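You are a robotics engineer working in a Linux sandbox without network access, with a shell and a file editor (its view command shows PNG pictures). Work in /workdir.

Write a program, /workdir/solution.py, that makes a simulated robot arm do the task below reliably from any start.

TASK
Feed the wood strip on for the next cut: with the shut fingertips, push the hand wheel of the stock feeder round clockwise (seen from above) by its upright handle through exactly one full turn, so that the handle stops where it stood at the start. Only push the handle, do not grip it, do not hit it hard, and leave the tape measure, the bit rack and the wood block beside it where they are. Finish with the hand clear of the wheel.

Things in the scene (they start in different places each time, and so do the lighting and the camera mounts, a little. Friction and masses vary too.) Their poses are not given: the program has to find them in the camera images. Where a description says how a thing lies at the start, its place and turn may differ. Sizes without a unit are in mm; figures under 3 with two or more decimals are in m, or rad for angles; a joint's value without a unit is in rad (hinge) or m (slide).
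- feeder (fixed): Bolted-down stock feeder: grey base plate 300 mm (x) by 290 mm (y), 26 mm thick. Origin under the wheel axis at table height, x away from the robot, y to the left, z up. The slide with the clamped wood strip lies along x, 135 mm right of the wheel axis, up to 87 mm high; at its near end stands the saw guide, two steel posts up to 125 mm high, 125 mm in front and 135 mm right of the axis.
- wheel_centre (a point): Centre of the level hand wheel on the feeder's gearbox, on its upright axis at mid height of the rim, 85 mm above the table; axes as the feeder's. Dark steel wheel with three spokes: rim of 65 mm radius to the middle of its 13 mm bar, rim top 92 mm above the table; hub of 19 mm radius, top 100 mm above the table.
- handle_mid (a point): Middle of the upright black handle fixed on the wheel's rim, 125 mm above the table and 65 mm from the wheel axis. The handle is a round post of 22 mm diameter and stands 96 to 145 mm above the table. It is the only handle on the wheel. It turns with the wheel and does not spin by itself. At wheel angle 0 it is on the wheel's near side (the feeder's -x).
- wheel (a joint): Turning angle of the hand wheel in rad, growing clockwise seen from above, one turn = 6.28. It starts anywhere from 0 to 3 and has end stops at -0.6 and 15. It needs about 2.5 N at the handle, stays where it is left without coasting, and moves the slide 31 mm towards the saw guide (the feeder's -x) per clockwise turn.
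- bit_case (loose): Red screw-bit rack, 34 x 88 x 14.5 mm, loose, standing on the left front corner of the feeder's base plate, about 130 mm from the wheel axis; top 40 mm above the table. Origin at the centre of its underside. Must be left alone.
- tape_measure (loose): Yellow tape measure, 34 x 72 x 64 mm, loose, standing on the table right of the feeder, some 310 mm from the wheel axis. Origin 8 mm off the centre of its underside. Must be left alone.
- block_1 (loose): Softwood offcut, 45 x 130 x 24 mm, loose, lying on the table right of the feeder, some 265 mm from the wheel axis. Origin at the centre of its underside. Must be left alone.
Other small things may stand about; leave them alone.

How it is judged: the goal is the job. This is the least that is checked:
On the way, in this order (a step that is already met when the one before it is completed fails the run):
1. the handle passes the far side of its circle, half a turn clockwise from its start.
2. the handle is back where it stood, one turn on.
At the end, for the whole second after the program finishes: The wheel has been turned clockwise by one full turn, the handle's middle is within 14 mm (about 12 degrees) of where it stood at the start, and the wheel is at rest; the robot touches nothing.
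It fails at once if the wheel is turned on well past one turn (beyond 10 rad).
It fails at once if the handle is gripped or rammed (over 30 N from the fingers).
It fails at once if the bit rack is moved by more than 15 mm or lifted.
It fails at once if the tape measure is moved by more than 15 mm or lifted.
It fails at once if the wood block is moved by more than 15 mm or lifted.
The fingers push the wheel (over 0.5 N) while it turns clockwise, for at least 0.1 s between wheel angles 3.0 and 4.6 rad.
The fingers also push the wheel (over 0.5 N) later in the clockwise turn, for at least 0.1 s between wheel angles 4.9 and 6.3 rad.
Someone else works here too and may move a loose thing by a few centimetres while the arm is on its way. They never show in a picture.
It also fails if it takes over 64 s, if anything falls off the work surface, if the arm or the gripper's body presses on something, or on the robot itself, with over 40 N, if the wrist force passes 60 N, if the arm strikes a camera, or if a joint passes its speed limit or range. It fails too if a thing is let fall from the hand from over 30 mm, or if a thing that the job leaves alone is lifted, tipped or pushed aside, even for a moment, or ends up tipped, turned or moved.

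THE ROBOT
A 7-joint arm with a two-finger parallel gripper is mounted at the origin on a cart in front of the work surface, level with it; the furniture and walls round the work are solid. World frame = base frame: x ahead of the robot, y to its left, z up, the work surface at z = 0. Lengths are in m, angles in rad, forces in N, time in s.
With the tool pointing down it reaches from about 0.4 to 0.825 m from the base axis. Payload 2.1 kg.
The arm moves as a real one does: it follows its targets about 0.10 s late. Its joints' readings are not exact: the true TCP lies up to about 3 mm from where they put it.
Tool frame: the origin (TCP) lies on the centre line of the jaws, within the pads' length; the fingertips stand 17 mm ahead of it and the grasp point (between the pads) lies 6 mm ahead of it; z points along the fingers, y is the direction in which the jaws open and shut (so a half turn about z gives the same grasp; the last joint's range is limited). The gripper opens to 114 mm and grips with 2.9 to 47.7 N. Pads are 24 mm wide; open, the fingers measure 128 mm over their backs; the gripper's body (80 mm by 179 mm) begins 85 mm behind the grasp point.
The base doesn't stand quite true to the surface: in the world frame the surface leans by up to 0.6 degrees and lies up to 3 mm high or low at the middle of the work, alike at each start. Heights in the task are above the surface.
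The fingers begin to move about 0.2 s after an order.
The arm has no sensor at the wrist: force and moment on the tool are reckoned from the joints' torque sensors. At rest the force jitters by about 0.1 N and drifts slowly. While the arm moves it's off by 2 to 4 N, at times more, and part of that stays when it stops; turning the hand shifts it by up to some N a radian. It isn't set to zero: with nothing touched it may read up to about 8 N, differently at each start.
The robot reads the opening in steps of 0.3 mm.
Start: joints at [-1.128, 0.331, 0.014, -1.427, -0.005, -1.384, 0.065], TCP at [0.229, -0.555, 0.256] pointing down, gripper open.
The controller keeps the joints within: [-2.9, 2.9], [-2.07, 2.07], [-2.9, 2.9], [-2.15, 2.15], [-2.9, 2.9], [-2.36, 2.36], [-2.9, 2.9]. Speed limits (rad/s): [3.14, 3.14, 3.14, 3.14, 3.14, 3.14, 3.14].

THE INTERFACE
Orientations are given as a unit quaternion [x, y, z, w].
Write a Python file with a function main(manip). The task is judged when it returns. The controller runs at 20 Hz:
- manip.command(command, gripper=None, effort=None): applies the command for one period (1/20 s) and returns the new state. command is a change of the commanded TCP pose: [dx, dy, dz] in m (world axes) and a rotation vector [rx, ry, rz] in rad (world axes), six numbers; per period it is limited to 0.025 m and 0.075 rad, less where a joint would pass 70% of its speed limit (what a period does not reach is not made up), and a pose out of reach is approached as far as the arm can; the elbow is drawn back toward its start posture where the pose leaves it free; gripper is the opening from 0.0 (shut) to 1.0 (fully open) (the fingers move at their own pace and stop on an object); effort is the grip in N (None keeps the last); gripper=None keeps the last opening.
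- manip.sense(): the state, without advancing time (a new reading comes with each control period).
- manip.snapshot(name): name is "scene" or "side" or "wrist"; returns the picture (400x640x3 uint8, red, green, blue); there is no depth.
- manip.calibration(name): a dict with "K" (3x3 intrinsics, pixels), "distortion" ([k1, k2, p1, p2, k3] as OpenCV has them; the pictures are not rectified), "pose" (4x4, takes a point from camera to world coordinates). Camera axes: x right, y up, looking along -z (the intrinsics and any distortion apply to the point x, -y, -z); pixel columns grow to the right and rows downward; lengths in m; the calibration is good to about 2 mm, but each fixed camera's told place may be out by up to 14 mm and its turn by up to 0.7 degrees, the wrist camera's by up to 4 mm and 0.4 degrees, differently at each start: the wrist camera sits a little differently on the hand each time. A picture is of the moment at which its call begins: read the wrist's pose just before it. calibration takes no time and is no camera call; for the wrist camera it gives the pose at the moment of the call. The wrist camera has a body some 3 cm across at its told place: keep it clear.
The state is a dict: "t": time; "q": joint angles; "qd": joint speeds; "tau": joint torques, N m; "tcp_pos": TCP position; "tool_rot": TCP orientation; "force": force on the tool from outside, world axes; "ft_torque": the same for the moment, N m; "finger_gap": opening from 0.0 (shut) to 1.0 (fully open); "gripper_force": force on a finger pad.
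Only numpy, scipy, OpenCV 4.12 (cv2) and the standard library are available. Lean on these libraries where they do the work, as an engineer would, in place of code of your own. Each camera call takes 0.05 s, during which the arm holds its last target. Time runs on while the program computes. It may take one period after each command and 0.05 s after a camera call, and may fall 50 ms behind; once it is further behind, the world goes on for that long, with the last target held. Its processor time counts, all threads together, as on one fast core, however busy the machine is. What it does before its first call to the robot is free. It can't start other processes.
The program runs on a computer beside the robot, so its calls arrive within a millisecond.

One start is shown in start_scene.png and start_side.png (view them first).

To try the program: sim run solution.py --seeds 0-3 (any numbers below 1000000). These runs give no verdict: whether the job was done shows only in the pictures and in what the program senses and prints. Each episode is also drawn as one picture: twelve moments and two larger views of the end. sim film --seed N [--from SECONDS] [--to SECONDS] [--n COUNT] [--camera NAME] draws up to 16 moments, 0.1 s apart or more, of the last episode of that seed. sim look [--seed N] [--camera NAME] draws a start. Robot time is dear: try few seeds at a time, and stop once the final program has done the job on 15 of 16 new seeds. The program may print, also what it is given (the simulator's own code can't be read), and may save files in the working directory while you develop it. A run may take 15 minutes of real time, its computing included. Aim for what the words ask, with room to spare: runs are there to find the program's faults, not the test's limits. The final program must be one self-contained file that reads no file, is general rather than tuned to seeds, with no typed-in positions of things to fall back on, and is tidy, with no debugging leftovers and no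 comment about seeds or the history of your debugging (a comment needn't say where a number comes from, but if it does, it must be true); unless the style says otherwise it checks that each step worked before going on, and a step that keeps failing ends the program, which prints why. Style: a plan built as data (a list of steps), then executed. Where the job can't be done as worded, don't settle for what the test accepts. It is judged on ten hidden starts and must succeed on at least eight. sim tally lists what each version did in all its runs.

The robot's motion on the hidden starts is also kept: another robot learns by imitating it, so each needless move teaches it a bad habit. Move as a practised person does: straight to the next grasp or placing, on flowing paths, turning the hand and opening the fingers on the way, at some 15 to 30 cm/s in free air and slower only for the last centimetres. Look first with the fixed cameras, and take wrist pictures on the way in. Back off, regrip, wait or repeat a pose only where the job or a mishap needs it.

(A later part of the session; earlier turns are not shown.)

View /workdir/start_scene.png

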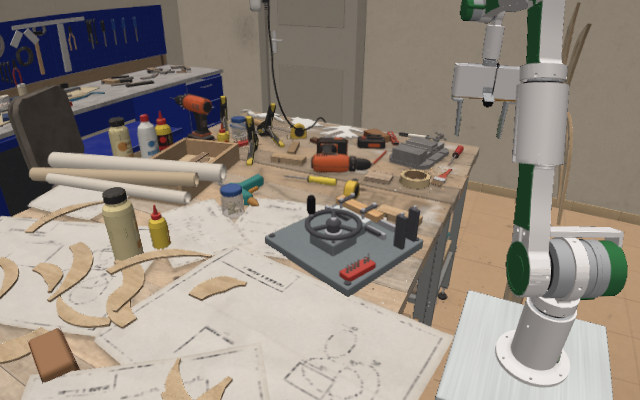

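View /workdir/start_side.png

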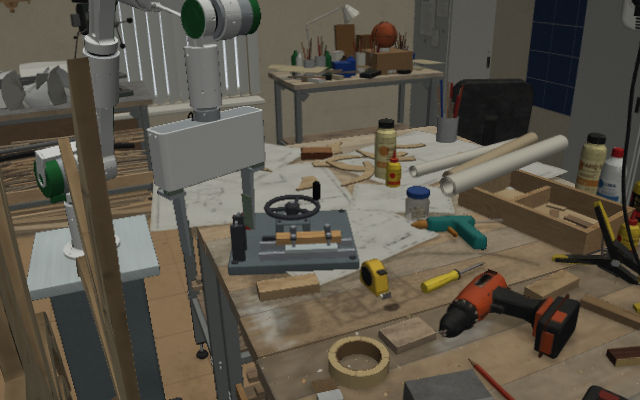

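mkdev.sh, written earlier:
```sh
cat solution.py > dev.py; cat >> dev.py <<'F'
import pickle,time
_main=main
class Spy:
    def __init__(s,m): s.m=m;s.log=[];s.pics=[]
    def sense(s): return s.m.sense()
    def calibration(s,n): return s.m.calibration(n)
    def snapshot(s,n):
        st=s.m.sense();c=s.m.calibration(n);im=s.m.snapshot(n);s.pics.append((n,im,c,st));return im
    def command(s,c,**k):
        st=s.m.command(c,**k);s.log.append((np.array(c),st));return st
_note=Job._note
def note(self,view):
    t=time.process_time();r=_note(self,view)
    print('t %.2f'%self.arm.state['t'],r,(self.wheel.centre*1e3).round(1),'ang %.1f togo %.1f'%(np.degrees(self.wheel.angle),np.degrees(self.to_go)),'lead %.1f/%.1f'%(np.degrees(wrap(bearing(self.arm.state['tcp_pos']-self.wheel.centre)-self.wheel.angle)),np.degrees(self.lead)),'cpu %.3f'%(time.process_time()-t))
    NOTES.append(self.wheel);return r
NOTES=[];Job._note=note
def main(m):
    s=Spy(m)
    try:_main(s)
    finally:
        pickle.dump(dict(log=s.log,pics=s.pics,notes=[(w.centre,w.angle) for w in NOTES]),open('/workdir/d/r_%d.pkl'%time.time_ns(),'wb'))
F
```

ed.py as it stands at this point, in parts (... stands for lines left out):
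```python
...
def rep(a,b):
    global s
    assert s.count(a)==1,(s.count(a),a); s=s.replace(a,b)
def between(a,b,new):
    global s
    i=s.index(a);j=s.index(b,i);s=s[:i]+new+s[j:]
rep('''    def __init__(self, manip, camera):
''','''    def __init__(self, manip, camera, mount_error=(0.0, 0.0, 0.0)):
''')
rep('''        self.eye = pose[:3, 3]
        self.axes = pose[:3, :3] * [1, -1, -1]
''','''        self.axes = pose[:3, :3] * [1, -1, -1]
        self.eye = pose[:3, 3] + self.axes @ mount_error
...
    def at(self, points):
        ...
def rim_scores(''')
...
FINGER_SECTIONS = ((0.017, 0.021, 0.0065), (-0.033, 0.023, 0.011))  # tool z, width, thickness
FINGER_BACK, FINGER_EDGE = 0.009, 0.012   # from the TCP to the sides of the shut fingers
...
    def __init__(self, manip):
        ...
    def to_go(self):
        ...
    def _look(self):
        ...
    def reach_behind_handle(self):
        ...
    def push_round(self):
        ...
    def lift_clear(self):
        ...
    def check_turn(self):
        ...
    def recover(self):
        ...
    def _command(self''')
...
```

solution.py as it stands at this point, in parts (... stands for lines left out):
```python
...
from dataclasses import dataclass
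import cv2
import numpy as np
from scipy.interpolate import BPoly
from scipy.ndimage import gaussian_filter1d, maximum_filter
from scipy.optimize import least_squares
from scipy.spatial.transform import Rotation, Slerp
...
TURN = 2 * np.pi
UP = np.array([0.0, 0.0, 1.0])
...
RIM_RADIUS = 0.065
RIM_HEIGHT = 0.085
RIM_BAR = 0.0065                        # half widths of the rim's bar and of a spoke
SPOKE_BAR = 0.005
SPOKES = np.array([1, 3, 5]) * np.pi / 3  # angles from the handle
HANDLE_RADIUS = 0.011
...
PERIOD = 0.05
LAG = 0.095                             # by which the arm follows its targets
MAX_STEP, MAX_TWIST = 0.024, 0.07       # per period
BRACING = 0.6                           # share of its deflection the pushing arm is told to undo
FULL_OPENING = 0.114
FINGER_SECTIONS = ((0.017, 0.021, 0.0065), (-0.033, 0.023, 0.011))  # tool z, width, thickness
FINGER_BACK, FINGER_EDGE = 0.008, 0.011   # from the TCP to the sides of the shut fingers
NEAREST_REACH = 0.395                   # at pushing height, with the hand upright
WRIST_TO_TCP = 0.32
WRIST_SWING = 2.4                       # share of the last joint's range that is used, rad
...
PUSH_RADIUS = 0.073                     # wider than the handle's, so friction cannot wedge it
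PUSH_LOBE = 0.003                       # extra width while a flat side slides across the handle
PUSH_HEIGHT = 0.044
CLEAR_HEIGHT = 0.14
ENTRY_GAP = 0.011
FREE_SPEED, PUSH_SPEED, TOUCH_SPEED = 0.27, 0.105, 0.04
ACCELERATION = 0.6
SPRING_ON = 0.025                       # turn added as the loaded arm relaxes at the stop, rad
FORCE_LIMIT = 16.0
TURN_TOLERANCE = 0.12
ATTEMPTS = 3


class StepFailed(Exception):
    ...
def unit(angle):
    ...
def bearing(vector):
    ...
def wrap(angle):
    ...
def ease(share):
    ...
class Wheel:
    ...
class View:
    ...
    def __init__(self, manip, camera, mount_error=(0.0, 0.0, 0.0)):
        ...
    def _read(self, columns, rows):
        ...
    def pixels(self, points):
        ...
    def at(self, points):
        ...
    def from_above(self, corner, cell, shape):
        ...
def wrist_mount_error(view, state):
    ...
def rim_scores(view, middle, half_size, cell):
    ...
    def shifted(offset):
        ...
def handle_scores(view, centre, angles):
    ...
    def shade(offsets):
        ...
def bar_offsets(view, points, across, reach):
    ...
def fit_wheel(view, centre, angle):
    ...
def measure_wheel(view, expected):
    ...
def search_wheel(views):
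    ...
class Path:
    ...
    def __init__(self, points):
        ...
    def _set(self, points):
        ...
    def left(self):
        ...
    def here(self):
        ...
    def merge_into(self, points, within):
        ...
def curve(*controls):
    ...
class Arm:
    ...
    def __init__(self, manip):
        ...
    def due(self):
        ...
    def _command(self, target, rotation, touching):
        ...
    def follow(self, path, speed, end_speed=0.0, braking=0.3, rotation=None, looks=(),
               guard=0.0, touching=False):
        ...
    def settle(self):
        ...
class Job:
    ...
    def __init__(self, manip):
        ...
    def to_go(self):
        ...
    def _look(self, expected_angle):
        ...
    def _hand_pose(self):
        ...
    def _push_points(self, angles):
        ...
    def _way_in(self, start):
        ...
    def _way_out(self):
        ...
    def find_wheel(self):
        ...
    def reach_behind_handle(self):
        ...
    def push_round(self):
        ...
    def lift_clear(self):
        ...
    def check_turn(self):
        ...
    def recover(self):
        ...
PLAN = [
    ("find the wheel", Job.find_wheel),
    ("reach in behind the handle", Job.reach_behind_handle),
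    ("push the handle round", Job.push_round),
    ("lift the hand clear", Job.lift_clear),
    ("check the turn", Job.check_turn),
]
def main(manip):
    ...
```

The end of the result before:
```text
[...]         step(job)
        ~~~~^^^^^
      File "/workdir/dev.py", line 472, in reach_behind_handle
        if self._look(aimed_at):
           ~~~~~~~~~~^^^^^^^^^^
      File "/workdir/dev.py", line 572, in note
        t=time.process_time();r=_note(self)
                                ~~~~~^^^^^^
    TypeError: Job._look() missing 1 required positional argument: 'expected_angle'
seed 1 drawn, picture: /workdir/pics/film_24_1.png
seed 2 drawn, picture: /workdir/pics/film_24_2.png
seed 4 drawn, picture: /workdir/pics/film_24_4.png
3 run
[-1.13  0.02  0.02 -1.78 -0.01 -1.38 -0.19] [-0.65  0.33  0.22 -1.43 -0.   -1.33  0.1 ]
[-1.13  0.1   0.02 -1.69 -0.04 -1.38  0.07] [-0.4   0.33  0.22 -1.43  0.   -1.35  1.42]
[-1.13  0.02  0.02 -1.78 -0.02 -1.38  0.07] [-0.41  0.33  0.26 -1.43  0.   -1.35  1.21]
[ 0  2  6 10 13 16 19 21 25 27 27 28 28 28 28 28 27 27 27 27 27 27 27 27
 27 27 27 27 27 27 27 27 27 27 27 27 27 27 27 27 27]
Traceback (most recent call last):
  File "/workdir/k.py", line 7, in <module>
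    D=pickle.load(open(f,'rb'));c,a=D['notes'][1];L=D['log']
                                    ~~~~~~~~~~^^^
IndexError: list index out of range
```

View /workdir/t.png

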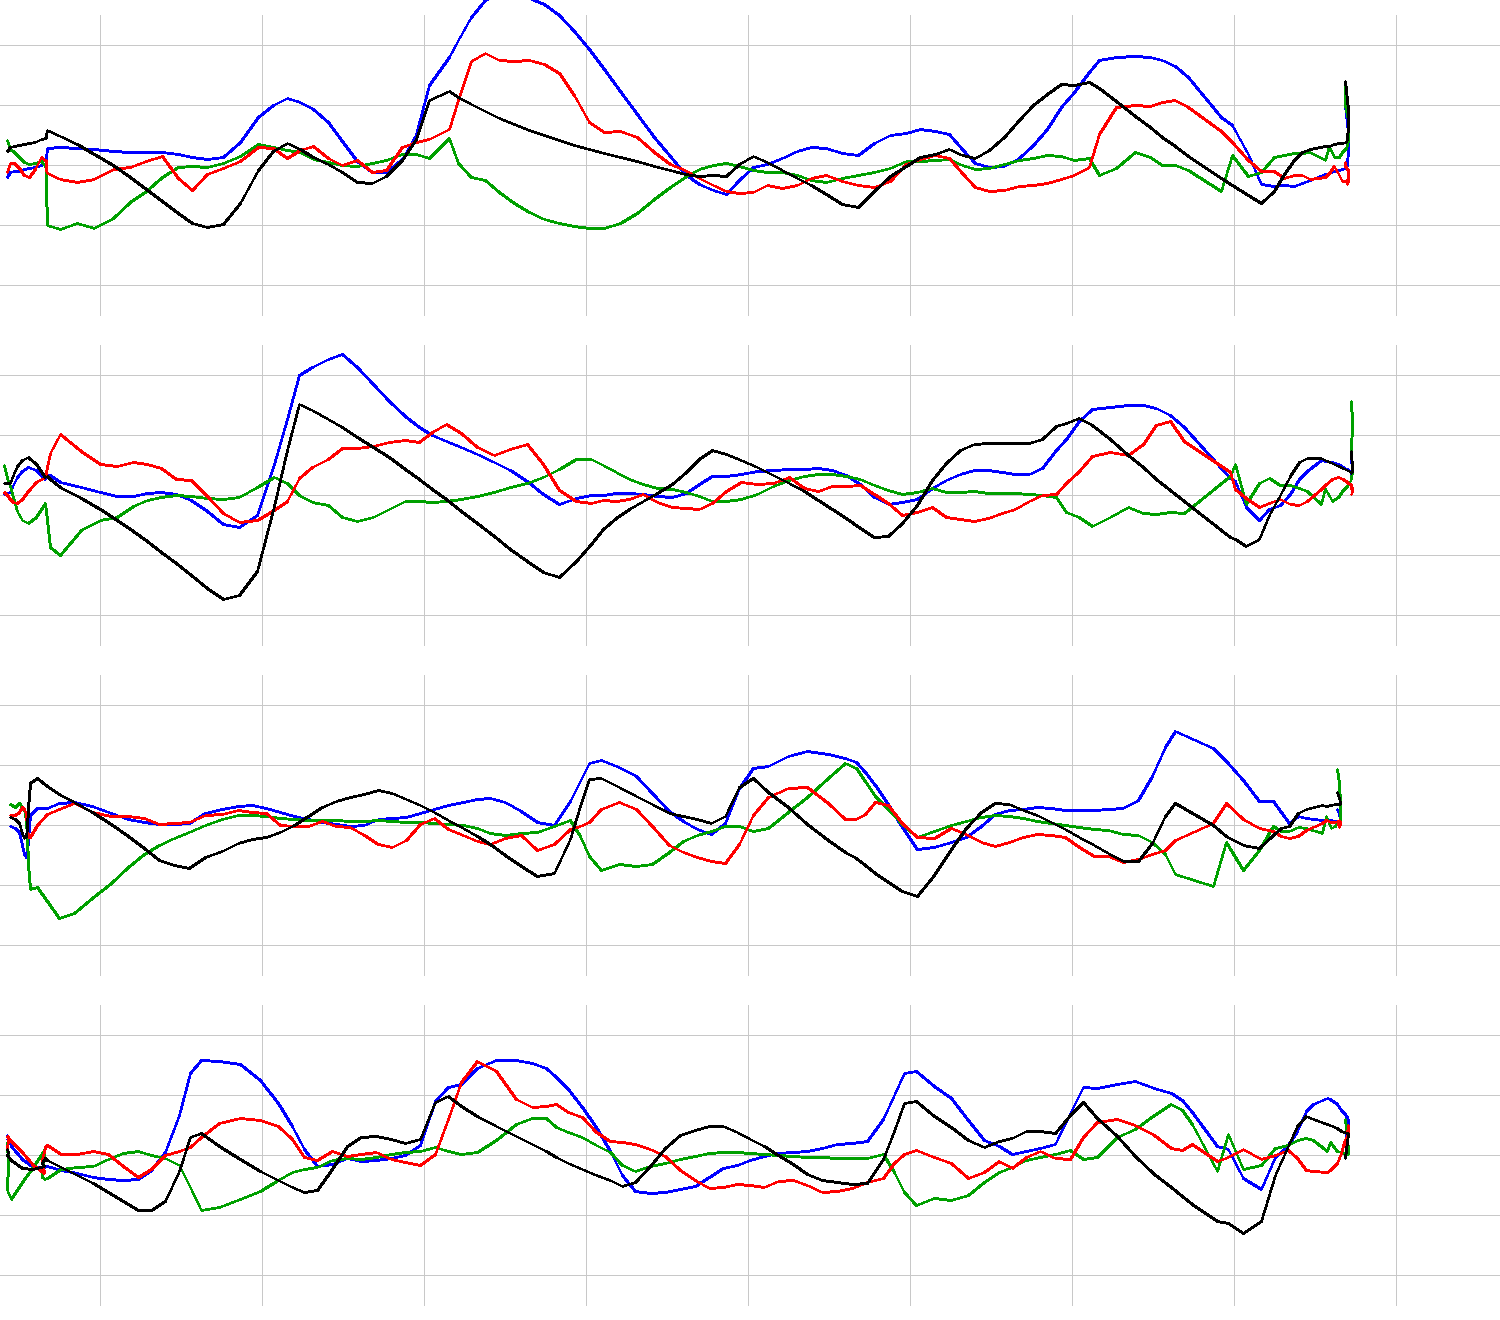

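```bash
cd /workdir; sed -i 's/r=_note(self)$/r=_note(self,a)/' mkdev.sh; sh mkdev.sh; grep -n "_note" dev.py
sed 's/^def main(m):/_pr=Job.push_round\ndef bad(self):\n    _pp=self._push_points\n    if not self.swept: self._push_points=lambda a:_pp(a)+(.02*ease((a[0]-a-1.5)\/.6))[:,None]*unit(a)\n    try:_pr(self)\n    finally: self._push_points=_pp\nPLAN[2]=(PLAN[2][0],bad)\ndef main(m):/' dev.py > slip.py
sim run slip.py --seeds 9 | tee o1; grep -q Traceback o1 && exit;  sim run dev.py --seeds 2,4; python3 k.py 2 >/dev/null
python3 - <<'E'
import pickle,glob,numpy as np
for f in sorted(glob.glob('d/r_*.pkl'))[-2:]:
    L=pickle.load(open(f,'rb'))['log'];q=np.array([s['q'] for _,s in L]);print(q.min(0).round(2),q.max(0).round(2))
t=np.array([s['t'] for _,s in L]);P=np.array([s['tcp_pos'] for _,s in L]);print((np.linalg.norm(np.diff(P,axis=0),axis=1)/np.diff(t)*100).round().astype(int))
E
```

```text
570:_note=Job._look
572:    t=time.process_time();r=_note(self,a)
seed 9: ran (16.7 s)
  peaks (forces smoothed over 0.04 s; joint_speed as a share of its limit): {'wrist_N': 7.92, 'joint_speed': 0.21}
  printed:
    t 1.85 True [ 606.7 -184.6   85.2] ang 138.4 togo 360.0 lead 62.9/14.5 cpu 0.031 [-1.9  0.   0. ]
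    t 2.15 True [ 607.4 -184.7   84.7] ang 138.4 togo 360.0 lead 44.4/14.5 cpu 0.025 [-1.9  0.   0. ]
    t 8.05 True [ 605.9 -184.5   85.4] ang 50.8 togo 272.5 lead 135.0/14.5 cpu 0.029 [-1.9  0.   0. ]
    Could not push the handle round: the handle has not come along with the fingers.
    t 8.95 True [ 606.2 -185.4   85.7] ang 50.8 togo 272.5 lead 134.0/14.5 cpu 0.033 [-1.9  0.   0. ]
    t 9.35 True [ 607.2 -184.8   85.7] ang 50.7 togo 272.4 lead 126.6/14.5 cpu 0.039 [-1.9  0.   0. ]
    t 9.70 True [ 607.7 -185.1   84.9] ang 50.9 togo 272.5 lead 47.0/14.5 cpu 0.029 [-1.9  0.   0. ]
    t 13.60 True [ 605.8 -184.6   85.5] ang -179.3 togo 42.4 lead 16.9/14.5 cpu 0.036 [-1.9  0.   0. ]
    t 14.10 True [ 606.2 -184.7   86. ] ang 148.6 togo 10.3 lead 14.4/14.5 cpu 0.037 [-1.9  0.   0. ]
    t 15.35 True [ 606.5 -185.5   85.9] ang 139.1 togo 0.7 lead 23.0/14.5 cpu 0.045 [-1.9  0.   0. ]
    Done: the wheel has turned 359.3 degrees.
seed 9 drawn, picture: /workdir/pics/film_25_9.png
1 run
seed 2: ran (10.45 s)
  peaks (forces smoothed over 0.04 s; joint_speed as a share of its limit): {'wrist_N': 4.73, 'joint_speed': 0.28}
  printed:
    t 2.25 True [ 508.3 -113.1   83.2] ang -0.7 togo 360.0 lead -102.3/16.8 cpu 0.066 [-1.  -2.4  0. ]
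    t 2.55 True [ 508.5 -113.    82.6] ang -0.6 togo 360.0 lead 30.7/16.8 cpu 0.041 [-1.  -2.4  0. ]
    t 7.55 True [ 508.4 -113.6   83.5] ang 41.5 togo 42.1 lead 16.4/16.8 cpu 0.027 [-1.  -2.4  0. ]
    t 8.05 True [ 508.1 -113.7   83.5] ang 5.2 togo 5.8 lead 17.4/16.8 cpu 0.021 [-1.  -2.4  0. ]
    t 9.10 True [ 507.8 -113.6   83.3] ang 1.1 togo 1.7 lead 27.1/16.8 cpu 0.022 [-1.  -2.4  0. ]
    Done: the wheel has turned 358.3 degrees.
seed 4: ran (10.45 s)
  peaks (forces smoothed over 0.04 s; joint_speed as a share of its limit): {'wrist_N': 4.75, 'joint_speed': 0.23}
  printed:
    t 2.25 True [454.6 -61.3  81.8] ang 8.4 togo 360.0 lead -108.8/16.8 cpu 0.171 [-0.5  1.4  0. ]
    t 2.60 True [455.4 -61.6  82.1] ang 8.4 togo 360.0 lead 24.4/16.8 cpu 0.096 [-0.5  1.4  0. ]
    t 7.60 True [455.3 -61.4  81.8] ang 51.1 togo 42.7 lead 15.4/16.8 cpu 0.082 [-0.5  1.4  0. ]
    t 8.10 True [455.  -61.8  81.7] ang 13.8 togo 5.4 lead 17.6/16.8 cpu 0.035 [-0.5  1.4  0. ]
    t 9.10 True [455.5 -61.7  81.4] ang 10.2 togo 1.8 lead 27.8/16.8 cpu 0.024 [-0.5  1.4  0. ]
    Done: the wheel has turned 358.2 degrees.
seed 2 drawn, picture: /workdir/pics/film_27_2.png
seed 4 drawn, picture: /workdir/pics/film_27_4.png
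2 run
[-1.13  0.1   0.   -1.99 -0.08 -1.38  0.07] [-0.05  0.39  0.26 -1.43  0.   -1.02  1.62]
[-1.13  0.02 -0.   -2.09 -0.07 -1.38  0.07] [ 0.05  0.33  0.32 -1.43  0.01 -1.06  1.47]
[ 0  2  6 10 13 16 19 21 25 27 27 28 28 28 28 28 27 27 27 27 27 27 27 27
 27 27 27 27 27 27 27 27 27 27 27 27 27 27 27 27 27 28 21 24 26 28 29 30
 18 26 22 20 18 17 15 14 12 11  9  7  6  5  6  5  4  2  0  3  8 11 12 12
 11 11 10 11 14 10  9 11 12 11 11 11 10 10 10 10 11 11 10 10 10 11 11 11
 11 11 11 10 10 12 11 12 11  8 11 13 12 11 10 10 11 11 10 11 11 11 11 11
 10 10 12 10 12 12 12 11 10 10 10 11 11 11 10 10 10 11 11 10 10 11 10 11
 13  9 14  9 11 10  6  6  7  8  7  5  1  0  0  1  5 10 12 17 20 22 23 22
 19 16 13  9  5  2]
```

```bash
cd /workdir; sed -i 's/SPRING_ON = 0.025 /SPRING_ON = 0.02  /' solution.py; cat solution.py; awk 'length>100' solution.py
```

```text
"""Push the stock feeder's hand wheel one full turn clockwise with the shut fingertips.

The fixed cameras find the wheel roughly and the wrist camera measures it on the way in.
The fingertips come down behind the handle and run round a circle a little wider than the
handle's, with the hand's heading fixed. A wrist picture near the end sets the place to stop.

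Angles about the wheel axis are world bearings, so a clockwise turn makes them smaller.
"""
from dataclasses import dataclass

import cv2
import numpy as np
from scipy.interpolate import BPoly
from scipy.ndimage import gaussian_filter1d, maximum_filter
from scipy.optimize import least_squares
from scipy.spatial.transform import Rotation, Slerp

cv2.setNumThreads(1)

TURN = 2 * np.pi
UP = np.array([0.0, 0.0, 1.0])

# The wheel
RIM_RADIUS = 0.065
RIM_HEIGHT = 0.085
RIM_BAR = 0.0065                        # half widths of the rim's bar and of a spoke
SPOKE_BAR = 0.005
SPOKES = np.array([1, 3, 5]) * np.pi / 3  # angles from the handle
HANDLE_RADIUS = 0.011

# The robot
PERIOD = 0.05
LAG = 0.095                             # by which the arm follows its targets
MAX_STEP, MAX_TWIST = 0.024, 0.07       # per period
BRACING = 0.6                           # share of its deflection the pushing arm is told to undo
FULL_OPENING = 0.114
FINGER_SECTIONS = ((0.017, 0.021, 0.0065), (-0.033, 0.023, 0.011))  # tool z, width, thickness
FINGER_BACK, FINGER_EDGE = 0.008, 0.011   # from the TCP to the sides of the shut fingers
NEAREST_REACH = 0.395                   # at pushing height, with the hand upright
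WRIST_TO_TCP = 0.32
WRIST_SWING = 2.4                       # share of the last joint's range that is used, rad

# The motion; heights are of the TCP above the middle of the rim
PUSH_RADIUS = 0.073                     # wider than the handle's, so friction cannot wedge it
PUSH_LOBE = 0.003                       # extra width while a flat side slides across the handle
PUSH_HEIGHT = 0.044
CLEAR_HEIGHT = 0.14
ENTRY_GAP = 0.011
FREE_SPEED, PUSH_SPEED, TOUCH_SPEED = 0.27, 0.105, 0.04
ACCELERATION = 0.6
SPRING_ON = 0.02                        # turn added as the loaded arm relaxes at the stop, rad
FORCE_LIMIT = 16.0
TURN_TOLERANCE = 0.12
ATTEMPTS = 3


class StepFailed(Exception):
    """A step did not have the effect it should have."""


def unit(angle):
    """Level unit vector(s) with the given bearing(s)."""
    angle = np.asarray(angle, float)
    return np.stack([np.cos(angle), np.sin(angle), np.zeros_like(angle)], axis=-1)


def bearing(vector):
    return np.arctan2(vector[1], vector[0])


def wrap(angle):
    return (angle + np.pi) % TURN - np.pi


def ease(share):
    share = np.clip(share, 0.0, 1.0)
    return share * share * (3 - 2 * share)


# ---------------------------------------------------------------------------- seeing

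@dataclass
class Wheel:
    centre: np.ndarray
    angle: float                        # bearing of the handle from the axis


class View:
    """One picture, whose log brightness can be read at world points."""

    def __init__(self, manip, camera, mount_error=(0.0, 0.0, 0.0)):
        calibration = manip.calibration(camera)
        red, green, blue = cv2.split(manip.snapshot(camera))
        self.shade = np.log(cv2.max(cv2.max(red, green), blue).astype(np.float32) + 8)
        pose = np.asarray(calibration["pose"])
        self.axes = pose[:3, :3] * [1, -1, -1]
        self.eye = pose[:3, 3] + self.axes @ mount_error
        self.intrinsics = np.asarray(calibration["K"], float)
        self.distortion = np.asarray(calibration["distortion"], float)

    def _read(self, columns, rows):
        return cv2.remap(self.shade, columns, rows, cv2.INTER_LINEAR,
                         borderMode=cv2.BORDER_REPLICATE)

    def pixels(self, points):
        local = (points.reshape(-1, 3) - self.eye) @ self.axes
        pixels = cv2.projectPoints(local, np.zeros(3), np.zeros(3),
                                   self.intrinsics, self.distortion)[0]
        return pixels.reshape(*points.shape[:-1], 2).astype(np.float32)

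    def at(self, points):
        """Log brightness at an (m, n, 3) array of points."""
        return self._read(self.pixels(points), None)

    def from_above(self, corner, cell, shape):
        """Log brightness on a level grid, with rows along x and columns along y."""
        to_camera = self.axes.T @ np.column_stack([[0, cell, 0], [cell, 0, 0], corner - self.eye])
        return self._read(*cv2.initUndistortRectifyMap(
            self.intrinsics, self.distortion, np.linalg.inv(to_camera), np.eye(3),
            shape[::-1], cv2.CV_32FC1))


def wrist_mount_error(view, state):
    """Sideways error of the wrist camera's told place, from the outline of the fingertips."""
    tool = Rotation.from_quat(state["tool_rot"])
    half_gap = state["finger_gap"] * FULL_OPENING / 2
    mask = np.zeros(view.shade.shape, np.float32)
    for side in (-1, 1):
        corners = [(x, side * (half_gap + y), z) for z, width, thickness in FINGER_SECTIONS
                   for x in (-width / 2, width / 2) for y in (0.0, thickness)]
        outline = cv2.convexHull(view.pixels(state["tcp_pos"] + tool.apply(corners)))
        cv2.fillConvexPoly(mask, np.rint(16 * outline).astype(np.int32), 1.0, shift=4)
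    edges = cv2.GaussianBlur(mask, (0, 0), 1.0) - cv2.GaussianBlur(mask, (0, 0), 2.5)
    left, top, width, _ = cv2.boundingRect(mask.astype(np.uint8))
    search, border, tip_rows = 14, 8, 60
    left, top, width = left - border, top - border, width + 2 * border
    template = edges[top:top + tip_rows, left:left + width]
    window = view.shade[top - search:top + tip_rows + search, left - search:left + width + search]
    _, match, _, place = cv2.minMaxLoc(cv2.matchTemplate(-window, template, cv2.TM_CCOEFF_NORMED))
    shift = np.array(place) - search
    if match < 0.1 or np.abs(shift).max() == search:
        return np.zeros(3)
    depth = (state["tcp_pos"] - view.eye) @ view.axes[:, 2]
    return np.append(-shift * depth / view.intrinsics[0, 0], 0.0)


def rim_scores(view, middle, half_size, cell):
    """Grid of possible wheel centres, and how far a dark ring shows round each (up to 1)."""
    inner = np.ceil(np.asarray(half_size) / cell).astype(int)
    margin = int(1.5 * RIM_RADIUS / cell)
    rows, columns = 2 * inner + 1
    corner = middle - cell * np.append(inner + margin, 0)
    shade = view.from_above(corner, cell, (rows + 2 * margin, columns + 2 * margin))

    def shifted(offset):
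        i, j = margin + np.rint(offset[:2] / cell).astype(int)
        return shade[i:i + rows, j:j + columns]

    sight = view.eye - middle
    directions = unit(np.linspace(0, TURN, 40, endpoint=False))
    score = np.zeros((rows, columns), np.float32)
    for out in directions:
        beside = RIM_BAR * np.hypot(1, sight @ out / sight[2]) + 0.004
        flanks = np.minimum(shifted(out * (RIM_RADIUS - beside)), shifted(out * (RIM_RADIUS + beside)))
        score += np.clip((flanks - shifted(out * RIM_RADIUS)) / 0.25, -0.4, 1.0)
    cells = np.moveaxis(np.mgrid[:rows, :columns, :1], 0, -1)[:, :, 0]
    return corner + cell * (cells + [margin, margin, 0]), score / len(directions)


def handle_scores(view, centre, angles):
    """How much darker than its surroundings and the rim an upright post is, at each angle."""
    feet = centre + RIM_RADIUS * unit(angles)
    across = unit(np.arctan2(*(feet - view.eye)[:, 1::-1].T) + np.pi / 2)[:, None]
    posts = feet[:, None] + np.linspace(0.025, 0.052, 6)[:, None] * UP

    def shade(offsets):
        return np.mean([view.at(posts + offset * across) for offset in offsets], axis=(0, 2))

    rim = np.median(view.at(centre + RIM_RADIUS * unit(np.linspace(0, TURN, 60))[None]))
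    return (shade([-0.017, 0.017]) + rim) / 2 - shade([-0.005, 0.0, 0.005])


def bar_offsets(view, points, across, reach):
    """Offset from each point to the middle of a dark bar, and that bar's contrast.

    `across` is one half width of the bar; offsets and reach are in half widths."""
    fine = 12
    steps = int(reach * fine)
    offsets = np.arange(-steps - fine, steps + fine + 1) / fine
    profile = view.at(points[:, None] + offsets[:, None] * across[:, None])
    slope = 5 * gaussian_filter1d(profile, 2.0, axis=1, order=1)
    falling, rising = -slope[:, :-2 * fine], slope[:, 2 * fine:]
    contrast = np.minimum(falling, rising) + (falling + rising) / 4
    return (contrast.argmax(axis=1) - steps) / fine, contrast.max(axis=1)


def fit_wheel(view, centre, angle):
    """Fit rim and spokes to a close picture; None if too little of them agrees with it."""
    on_spoke = np.arange(84) >= 60
    angles = np.append(np.linspace(0.3, TURN - 0.3, 60), np.repeat(SPOKES, 8))
    radii = np.append(np.full(60, RIM_RADIUS), np.tile(np.linspace(0.028, 0.052, 8), 3))
    for reach in (1.8, 0.8, 0.5):
        points = centre + radii[:, None] * unit(angle + angles)
        normals = unit(angle + angles + on_spoke * np.pi / 2)
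        rays = points - view.eye
        slant = np.sum(rays * normals, axis=1) / rays[:, 2]
        widths = np.where(on_spoke, SPOKE_BAR, RIM_BAR) * np.hypot(1, slant)
        offsets, contrast = bar_offsets(view, points, normals * widths[:, None], reach)
        seen = contrast > 0.04
        # Unknowns in mm: shift of the centre, and turn measured along the rim.
        # The last row holds the height loosely to the known one.
        model = np.column_stack([normals[:, :2], -slant, on_spoke * radii / RIM_RADIUS])
        matrix = np.vstack([model[seen], [0, 0, 0.1, 0]])
        wanted = 1000 * np.append((offsets * widths)[seen], 0.1 * (RIM_HEIGHT - centre[2]))
        fit = least_squares(lambda x: matrix @ x - wanted, np.zeros(4), jac=lambda x: matrix.copy(),
                            loss="soft_l1" if reach > 1 else "cauchy", f_scale=reach, max_nfev=12)
        centre = centre + fit.x[:3] / 1000
        angle = angle + fit.x[3] / 1000 / RIM_RADIUS
    agrees = seen.copy()
    agrees[seen] = np.abs(fit.fun[:-1]) < 1.0
    if agrees[~on_spoke].mean() < 0.5 or agrees[on_spoke].mean() < 0.5:
        return None
    return Wheel(centre, angle)


def measure_wheel(view, expected):
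    """The wheel in a wrist picture, within 5 cm of where it is expected; None if not seen."""
    centres, score = rim_scores(view, expected.centre, (0.051, 0.051), 0.003)
    centre = centres.reshape(-1, 3)[score.argmax()]
    angles = np.linspace(0, TURN, 180, endpoint=False)
    ring = view.at(centre + np.linspace(0.03, 0.05, 6)[:, None, None] * unit(angles))
    folded = ring.reshape(-1, 60).mean(axis=0)
    spoke = angles[gaussian_filter1d(folded, 2.0, mode="wrap").argmin()]
    wheel = fit_wheel(view, centre, spoke - SPOKES[0])
    if wheel is None:
        return None

    # The spokes leave three places for the handle; a faint one must be where it is expected.
    places = wheel.angle + np.arange(3) * TURN / 3
    blackness = handle_scores(view, wheel.centre, places)
    blackness += 0.15 * (np.abs(wrap(places - expected.angle)) < 0.4)
    _, second, best = np.sort(blackness)
    if best < 0.25 or best - second < 0.15:
        return None
    return Wheel(wheel.centre, wrap(places[blackness.argmax()]))


def search_wheel(views):
    """The wheel, roughly, from the fixed cameras; None if not seen within the arm's reach."""
    cell, disagreement = 0.003, 0.04
    reach_middle, reach_half_size = np.array([0.6, 0.0, RIM_HEIGHT]), (0.25, 0.4)
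    maps = [rim_scores(view, reach_middle, reach_half_size, cell) for view in views]
    centres = maps[0][0].reshape(-1, 3)
    joint = sum(maximum_filter(score, 2 * int(disagreement / cell) + 1) for _, score in maps)
    close = np.abs(centres - centres[joint.argmax()]).max(axis=1) <= disagreement

    # Intersect the lines of sight with each other and with the rim's plane.
    rows, sides = [UP[None] / 0.003], [[RIM_HEIGHT / 0.003]]
    angles = np.linspace(0, TURN, 180, endpoint=False)
    blackness = np.zeros(len(angles))
    for view, (_, score) in zip(views, maps):
        score = score.ravel()[close]
        if score.max() < 0.35:
            continue
        centre = centres[close][score.argmax()]
        distance = np.linalg.norm(centre - view.eye)
        sight = (centre - view.eye) / distance
        rows.append((np.eye(3) - np.outer(sight, sight)) / np.hypot(0.008, 0.007 * distance))
        sides.append(rows[-1] @ centre)
        blackness += handle_scores(view, centre, angles)
    if blackness.max() < 0.15:
        return None
    centre = np.linalg.lstsq(np.vstack(rows), np.concatenate(sides), rcond=None)[0]
    return Wheel(centre, angles[blackness.argmax()])


# ---------------------------------------------------------------------------- moving

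class Path:
    """A dense line of TCP positions, how far along it the target is, and where it is to stop."""

    def __init__(self, points):
        self.done = 0.0
        self._set(points)

    def _set(self, points):
        self.points = points
        self.marks = np.append(0, np.cumsum(np.linalg.norm(np.diff(points, axis=0), axis=1)))
        self.stop = self.marks[-1]

    @property
    def left(self):
        return self.stop - self.done

    def here(self):
        return np.array([np.interp(self.done, self.marks, axis) for axis in self.points.T])

    def merge_into(self, points, within):
        """Change over smoothly to another line of as many points, `within` m from here on."""
        share = ease((self.marks - self.done) / within)
        self._set(self.points + share[:, None] * (points - self.points))


def curve(*controls):
    """Points along the Bezier curve with these control points."""
    return BPoly(np.array(controls)[:, None], [0, 1])(np.linspace(0, 1, 400))


class Arm:
    """Follows paths with the fingers shut, trimming out the arm's slow tracking error."""

    def __init__(self, manip):
        self.manip = manip
        self.state = manip.sense()
        self.target = np.array(self.state["tcp_pos"], float)
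        self.rotation = Rotation.from_quat(self.state["tool_rot"])
        self.speed = 0.0
        self._sent = self.target.copy()
        self._trim = np.zeros(3)
        self._brace = np.zeros(3)
        self._history = [(self.state["t"], *self.target)]

    def due(self):
        """Where the TCP should be by now, given the arm's lag."""
        times, *axes = np.transpose(self._history)
        return np.array([np.interp(self.state["t"] - LAG, times, axis) for axis in axes])

    def _command(self, target, rotation, touching):
        """Send one target; returns the arm's distance from where it should be."""
        self._history.append((self.manip.sense()["t"] + 1e-6, *self.target))
        correction = self._trim + self._brace
        step = target + correction - self._sent
        step *= MAX_STEP / max(np.linalg.norm(step), MAX_STEP)
        twist = (rotation * self.rotation.inv()).as_rotvec()
        twist *= MAX_TWIST / max(np.linalg.norm(twist), MAX_TWIST)
        self.state = self.manip.command(np.append(step, twist), gripper=0.0)
        self._sent += step
        self.target = self._sent - correction
        self.rotation = Rotation.from_rotvec(twist) * self.rotation
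        self._history = self._history[-10:] + [(self.state["t"], *self.target)]

        # A slow trim would wind up against the handle, so there the arm is only stiffened.
        error = self.due() - self.state["tcp_pos"]
        if touching:
            self._brace += 0.6 * (BRACING * error - self._brace)
        else:
            self._brace *= 0.7
            self._trim = np.clip(self._trim + 0.08 * error, -0.012, 0.012)
        return np.linalg.norm(error)

    def follow(self, path, speed, end_speed=0.0, braking=0.3, rotation=None, looks=(),
               guard=0.0, touching=False):
        """Run along a path, which the caller may change on the way.

        Yields whenever the distance left falls below one of `looks`, for the caller to take a
        picture. The hand turns to `rotation` over the first part of the path. Over the last
        `guard` metres a rise in force stops the arm."""
        rotation = self.rotation if rotation is None else rotation
        turning = Slerp([0, 1], Rotation.concatenate([self.rotation, rotation]))
        turn_length = 0.75 * path.stop
        looks = sorted(looks)
        free_force, owed = np.array(self.state["force"]), 0.0
        while path.left > 1e-6:
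            self.speed = min(self.speed + ACCELERATION * PERIOD, speed,
                             np.sqrt(end_speed ** 2 + 2 * braking * path.left))
            stride = self.speed * PERIOD
            look = bool(looks) and path.left - stride <= looks[-1]
            # A picture holds the target for a period: half is made up before it, half after.
            path.done = min(path.done + stride * (1 + owed + 0.5 * look), path.stop)
            owed = 0.5 * look
            error = self._command(path.here(), turning(ease(path.done / turn_length)), touching)
            force = np.linalg.norm(self.state["force"] - free_force)
            if path.left > guard:
                free_force += 0.3 * (self.state["force"] - free_force)
            elif guard and force > FORCE_LIMIT:
                raise StepFailed(f"the fingers met a force of {force:.0f} N")
            if error > 0.025:
                raise StepFailed(f"the arm is {1000 * error:.0f} mm off its path")
            if look:
                looks.pop()
                yield
        self.speed = end_speed

    def settle(self):
        """Hold the target until the arm has caught up with it."""
        self.speed = 0.0
        for _ in range(2):
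            self._command(self.target, self.rotation, touching=True)


# ---------------------------------------------------------------------------- the job

class Job:
    """The steps of the plan, and what they know about the wheel."""

    def __init__(self, manip):
        self.manip = manip
        self.arm = Arm(manip)
        self.mount_error = wrist_mount_error(View(manip, "wrist"), self.arm.state)
        self.wheel = None
        self.start_angle = None         # of the handle, fixed once the fingers come down to it
        self.turned = 0.0               # clockwise, as last seen
        self.swept = 0.0                # the furthest the fingers can have turned the wheel
        self.lead = 0.0                 # angle by which the touching fingers trail the handle

    @property
    def to_go(self):
        return TURN - self.turned

    def _look(self, expected_angle):
        """Update the wheel and its turn from a wrist picture; says whether it showed them."""
        view = View(self.manip, "wrist", self.mount_error)
        wheel = measure_wheel(view, Wheel(self.wheel.centre, expected_angle))
        if wheel is None:
            return False
        self.wheel = wheel
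        if self.start_angle is not None:
            # A picture gives the angle but not the whole turns: the fingers' sweep bounds those.
            bound = self.swept + 0.35
            self.turned = bound - (bound - (self.start_angle - wheel.angle)) % TURN
        return True

    def _hand_pose(self):
        """Hand rotation that sets a flat side of the fingers to the handle, and the lead.

        The camera is put over the wheel if the wrist allows, or else over the handle."""
        outward = bearing(self.wheel.centre)
        for heading, half_width in ((np.pi, FINGER_BACK), (-np.pi / 2, FINGER_EDGE), (0.0, FINGER_BACK)):
            heading += self.wheel.angle - self.to_go
            if abs(wrap(heading - outward)) < WRIST_SWING:
                break
        shortfall = NEAREST_REACH - (np.linalg.norm(self.wheel.centre[:2]) - PUSH_RADIUS)
        lean = Rotation.from_rotvec(max(shortfall, 0.0) / WRIST_TO_TCP * unit(outward + np.pi / 2))
        lead = np.arcsin((HANDLE_RADIUS + half_width) / (PUSH_RADIUS + PUSH_LOBE))
        return lean * Rotation.from_euler("xz", [np.pi, heading]), lead

    def _push_points(self, angles):
        """TCP positions on the pushing loop at these bearings from the wheel axis."""
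        square_on = self.wheel.angle - self.to_go + self.lead
        radii = PUSH_RADIUS + PUSH_LOBE * np.cos(4 * (np.asarray(angles) - square_on))
        return self.wheel.centre + radii[..., None] * unit(angles) + PUSH_HEIGHT * UP

    def _way_in(self, start):
        """Level flight, then down behind the handle, curving into the pushing circle."""
        angle = self.wheel.angle + self.lead + ENTRY_GAP / PUSH_RADIUS
        entry = self._push_points(angle)
        behind = entry + 0.014 * unit(angle + np.pi / 2)
        above = np.append(behind[:2], max(start[2], self.wheel.centre[2] + CLEAR_HEIGHT) + 0.02)
        return curve(start, (start + above) / 2, above, above, (above + behind) / 2, behind, entry)

    def _way_out(self):
        """Back from the handle and up."""
        start = self.arm.target
        behind = start + 0.012 * unit(bearing(start - self.wheel.centre) + np.pi / 2)
        return curve(start, behind, np.append(behind[:2], self.wheel.centre[2] + CLEAR_HEIGHT))

    def find_wheel(self):
        if self.wheel is None:
            self.wheel = search_wheel([View(self.manip, camera) for camera in ("scene", "side")])
        if self.wheel is None:
            raise StepFailed("the fixed cameras do not show the wheel and its handle")

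    def reach_behind_handle(self):
        start, aimed_at = self.arm.target, self.wheel.angle
        rotation, self.lead = self._hand_pose()
        path = Path(self._way_in(start))
        commit = 0.10                   # the fingertips are still well above the handle here
        on_course = False
        for _ in self.arm.follow(path, FREE_SPEED, TOUCH_SPEED, rotation=rotation,
                                 looks=(0.19, commit), guard=commit):
            last_look = path.left < commit + 0.02
            if self._look(aimed_at):
                on_course = abs(wrap(self.wheel.angle - aimed_at)) < 0.5
                if on_course:
                    path.merge_into(self._way_in(start), max(path.left - 0.05, 0.02))
            if last_look and not on_course:
                raise StepFailed("the wrist camera does not show the handle where it was expected")
            if last_look and self.arm.state["finger_gap"] > 0.05:
                raise StepFailed("the fingers have not shut")
            if last_look and not self.swept:
                self.start_angle = self.wheel.angle

    def push_round(self):
        axis = self.wheel.centre
        first = bearing(self.arm.target - axis)
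        gap = wrap(first - self.wheel.angle) - self.lead
        sweeps = np.linspace(0, gap + self.to_go + 0.3, 600)
        turns = sweeps - gap + self.turned   # how far each point of the path turns the wheel
        path = Path(self._push_points(first - sweeps))
        pushing = dict(guard=np.inf, touching=True)
        try:
            # Meet the handle gently, then speed up.
            path.stop = np.interp(self.turned + 0.03, turns, path.marks)
            for _ in self.arm.follow(path, TOUCH_SPEED, TOUCH_SPEED, **pushing):
                pass
            path.stop = np.interp(TURN, turns, path.marks)
            looks = [left for left in (0.045, 0.007) if left < path.left]
            for _ in self.arm.follow(path, PUSH_SPEED, braking=0.12, looks=looks, **pushing):
                self.swept = np.interp(path.done, path.marks, turns)
                ahead = bearing(self.arm.state["tcp_pos"] - axis) - self.lead
                under_way = wrap(bearing(self.arm.due() - axis) - bearing(self.arm.target - axis))
                if not self._look(ahead):
                    continue
                if abs(wrap(ahead - self.wheel.angle)) > 0.3:
                    raise StepFailed("the handle has not come along with the fingers")
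                if self.to_go < 0.4:
                    still = max(self.to_go - under_way - SPRING_ON, 0.0)
                    path.stop = np.interp(self.swept + still, turns, path.marks)
        finally:
            self.swept = np.interp(path.done, path.marks, turns)
        self.arm.settle()

    def lift_clear(self):
        for _ in self.arm.follow(Path(self._way_out()), FREE_SPEED, braking=ACCELERATION):
            pass
        self.arm.settle()

    def check_turn(self):
        if not any(self._look(self.start_angle) for _ in range(3)):
            raise StepFailed("the wrist camera does not show the wheel")
        if abs(self.to_go) > TURN_TOLERANCE:
            raise StepFailed(f"the wheel has turned {np.degrees(self.turned):.0f} degrees")

    def recover(self):
        """Get clear and look again; says whether another attempt can still do the job."""
        if self.wheel is None:
            return True
        self.arm.speed = 0.0
        if self.arm.target[2] < self.wheel.centre[2] + CLEAR_HEIGHT - 0.01:
            self.lift_clear()
        else:
            self.arm.settle()
        seen = self._look(self.wheel.angle)
        return not self.swept or (seen and self.to_go > TURN_TOLERANCE)


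PLAN = [
    ("find the wheel", Job.find_wheel),
    ("reach in behind the handle", Job.reach_behind_handle),
    ("push the handle round", Job.push_round),
    ("lift the hand clear", Job.lift_clear),
    ("check the turn", Job.check_turn),
]


def main(manip):
    job = Job(manip)
    for _ in range(ATTEMPTS):
        try:
            for name, step in PLAN:
                step(job)
        except StepFailed as failure:
            print(f"Could not {name}: {failure}.")
            if not job.recover():
                break
        else:
            print(f"Done: the wheel has turned {np.degrees(job.turned):.1f} degrees.")
            return
    print(f"Stopping, with {np.degrees(job.to_go):.0f} degrees of the turn left as last seen.")
        flanks = np.minimum(shifted(out * (RIM_RADIUS - beside)), shifted(out * (RIM_RADIUS + beside)))
        for heading, half_width in ((np.pi, FINGER_BACK), (-np.pi / 2, FINGER_EDGE), (0.0, FINGER_BACK)):
```

```bash
cd /workdir; cat > ed5.py <<'E'
exec(open('ed.py').read().split("rep('''    def __init__")[0])
rep('''        flanks = np.minimum(shifted(out * (RIM_RADIUS - beside)), shifted(out * (RIM_RADIUS + beside)))
        score += np.clip((flanks - shifted(out * RIM_RADIUS)) / 0.25, -0.4, 1.0)
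''','''        inside, on, outside = (shifted(out * (RIM_RADIUS + step)) for step in (-beside, 0, beside))
        score += np.clip((np.minimum(inside, outside) - on) / 0.25, -0.4, 1.0)
''')
rep('''        for heading, half_width in ((np.pi, FINGER_BACK), (-np.pi / 2, FINGER_EDGE), (0.0, FINGER_BACK)):
''','''        choices = ((np.pi, FINGER_BACK), (-np.pi / 2, FINGER_EDGE), (0.0, FINGER_BACK))
        for heading, half_width in choices:
''')
rep('''from the outline of the fingertips."""''','''from the outline of the fingertips.

    Zero if the outline is not found, which leaves the told calibration as it is."""''')
rep("# share of the last joint's range that is used, rad","# how far the last joint may turn either way, rad")
rep('round a circle a little wider than the\nhandle\'s, with','round a loop a little wider than the\nhandle\'s circle, with')
rep("with the hand's heading fixed. A wrist picture near the end sets the place to stop.","with the hand's heading fixed. A wrist picture near the end sets the stop.")
open('solution.py','w').write(s)
E
python3 ed5.py; python3 -c "import solution" && sim run solution.py --seeds 1000-1003 | grep -v drawn
```

```text
seed 1000: ran (10.55 s, 0.05 s of it while the program computed)
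  peaks (forces smoothed over 0.04 s; joint_speed as a share of its limit): {'wrist_N': 6.79, 'joint_speed': 0.24}
  printed:
    Done: the wheel has turned 359.8 degrees.
seed 1001: ran (10.26 s, 0.06 s of it while the program computed)
  peaks (forces smoothed over 0.04 s; joint_speed as a share of its limit): {'wrist_N': 6.99, 'joint_speed': 0.23}
  printed:
    Done: the wheel has turned 361.3 degrees.
seed 1002: ran (10.05 s, 0.05 s of it while the program computed)
  peaks (forces smoothed over 0.04 s; joint_speed as a share of its limit): {'wrist_N': 7.8, 'joint_speed': 0.22}
  printed:
    Done: the wheel has turned 361.0 degrees.
seed 1003: ran (10.15 s)
  peaks (forces smoothed over 0.04 s; joint_speed as a share of its limit): {'wrist_N': 5.39, 'joint_speed': 0.3}
  printed:
    Done: the wheel has turned 359.9 degrees.
4 run
```

```bash
cd /workdir; sim run solution.py --seeds 1004-1009 | grep -v -e drawn -e printed: | cut -c1-150
```

```text
seed 1004: ran (10.45 s)
  peaks (forces smoothed over 0.04 s; joint_speed as a share of its limit): {'wrist_N': 5.47, 'joint_speed': 0.51}
    Done: the wheel has turned 360.8 degrees.
seed 1005: ran (11.1 s)
  peaks (forces smoothed over 0.04 s; joint_speed as a share of its limit): {'wrist_N': 7.18, 'joint_speed': 0.23}
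    Done: the wheel has turned 361.6 degrees.
seed 1006: ran (10.9 s)
  peaks (forces smoothed over 0.04 s; joint_speed as a share of its limit): {'wrist_N': 6.99, 'joint_speed': 0.25}
    Done: the wheel has turned 359.3 degrees.
seed 1007: ran (10.9 s)
  peaks (forces smoothed over 0.04 s; joint_speed as a share of its limit): {'wrist_N': 7.14, 'joint_speed': 0.28}
    Done: the wheel has turned 359.5 degrees.
seed 1008: ran (10.45 s)
  peaks (forces smoothed over 0.04 s; joint_speed as a share of its limit): {'wrist_N': 5.38, 'joint_speed': 0.22}
    Done: the wheel has turned 359.8 degrees.
seed 1009: ran (10.75 s)
  peaks (forces smoothed over 0.04 s; joint_speed as a share of its limit): {'wrist_N': 7.18, 'joint_speed': 0.21}
    Done: the wheel has turned 362.3 degrees.
6 run
```

```bash
cd /workdir; sim run solution.py --seeds 1010-1015 | grep -v -e drawn -e printed: | cut -c1-150; sim tally; python3 - <<'E'
import glob,cv2,numpy as np
o=[]
for s in range(1000,1016):
    im=cv2.imread(glob.glob(f'pics/film_*_{s}.png')[0])
    o.append(np.hstack([cv2.resize(x[100:205,60:215],None,fx=2,fy=2,interpolation=cv2.INTER_CUBIC) for x in(im[:225,:300],im[450:675,900:])]))
o.append(o[0]*0);o.append(o[0]*0)
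cv2.imwrite('t.png',np.vstack([np.hstack(o[i:i+3]) for i in range(0,18,3)]))
E
```

View /workdir/t.png

```text
seed 1010: ran (10.9 s)
  peaks (forces smoothed over 0.04 s; joint_speed as a share of its limit): {'wrist_N': 7.52, 'joint_speed': 0.37}
    Done: the wheel has turned 360.8 degrees.
seed 1011: ran (10.66 s, 0.06 s of it while the program computed)
  peaks (forces smoothed over 0.04 s; joint_speed as a share of its limit): {'wrist_N': 5.22, 'joint_speed': 0.23}
    Done: the wheel has turned 359.5 degrees.
seed 1012: ran (10.57 s, 0.12 s of it while the program computed)
  peaks (forces smoothed over 0.04 s; joint_speed as a share of its limit): {'wrist_N': 8.14, 'joint_speed': 0.26}
    Done: the wheel has turned 361.1 degrees.
seed 1013: ran (10.25 s, 0.05 s of it while the program computed)
  peaks (forces smoothed over 0.04 s; joint_speed as a share of its limit): {'wrist_N': 8.18, 'joint_speed': 0.23}
    Done: the wheel has turned 360.5 degrees.
seed 1014: ran (10.3 s)
  peaks (forces smoothed over 0.04 s; joint_speed as a share of its limit): {'wrist_N': 6.56, 'joint_speed': 0.25}
    Done: the wheel has turned 361.4 degrees.
seed 1015: ran (10.95 s)
  peaks (forces smoothed over 0.04 s; joint_speed as a share of its limit): {'wrist_N': 6.82, 'joint_speed': 0.31}
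    Done: the wheel has turned 360.0 degrees.
6 run
version 1, probe.py: 8 runs, on seeds 0-7; peak wrist force 0 N, highest fall 0 mm, largest shift of a thing to be left alone 0 mm
version 2, probe2.py: 4 runs, on seeds 8-11; peak wrist force 2 N, highest fall 0 mm, largest shift of a thing to be left alone 0 mm
version 3, dev.py: 2 runs, on seeds 8,11; peak wrist force 12 N, highest fall 0 mm, largest shift of a thing to be left alone 0 mm
version 4, dev.py: 2 runs, on seeds 8,11; peak wrist force 10 N, highest fall 0 mm, largest shift of a thing to be left alone 0 mm
version 5, dev.py: 4 runs, on seeds 3,7-8,11; peak wrist force 8 N, highest fall 0 mm, largest shift of a thing to be left alone 0 mm
version 6, slip.py: 1 runs, on seeds 9; peak wrist force 1 N, highest fall 0 mm, largest shift of a thing to be left alone 0 mm
version 7, dev.py: 3 runs, on seeds 1-2,4; peak wrist force 1 N, highest fall 0 mm, largest shift of a thing to be left alone 0 mm
version 8, slip.py: 1 runs, on seeds 9; peak wrist force 8 N, highest fall 0 mm, largest shift of a thing to be left alone 0 mm
version 9, dev.py: 2 runs, on seeds 2,4; peak wrist force 5 N, highest fall 0 mm, largest shift of a thing to be left alone 0 mm
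version 10, solution.py as it stands: 16 runs, on seeds 1000-1015; peak wrist force 8 N, highest fall 0 mm, largest shift of a thing to be left alone 0 mm
```

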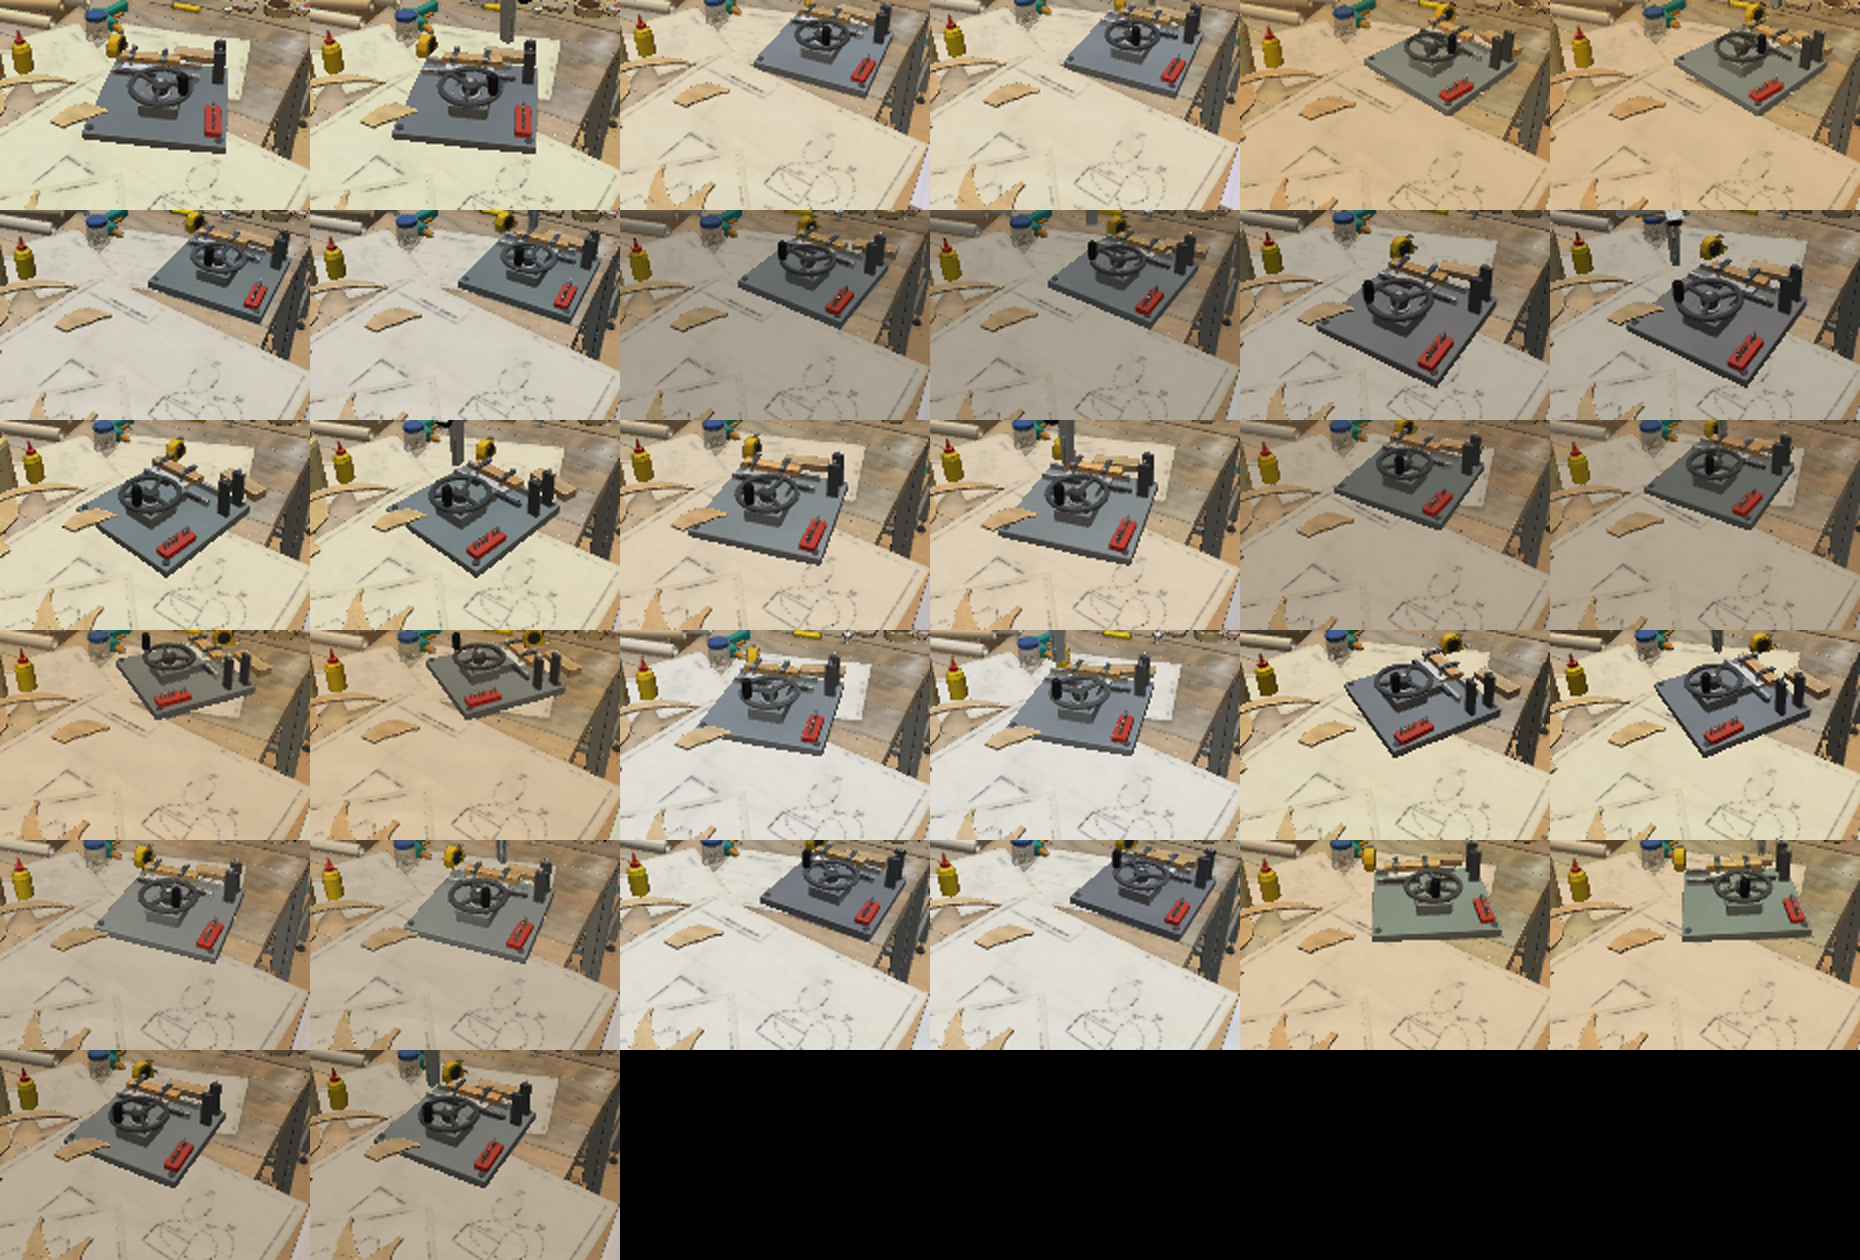

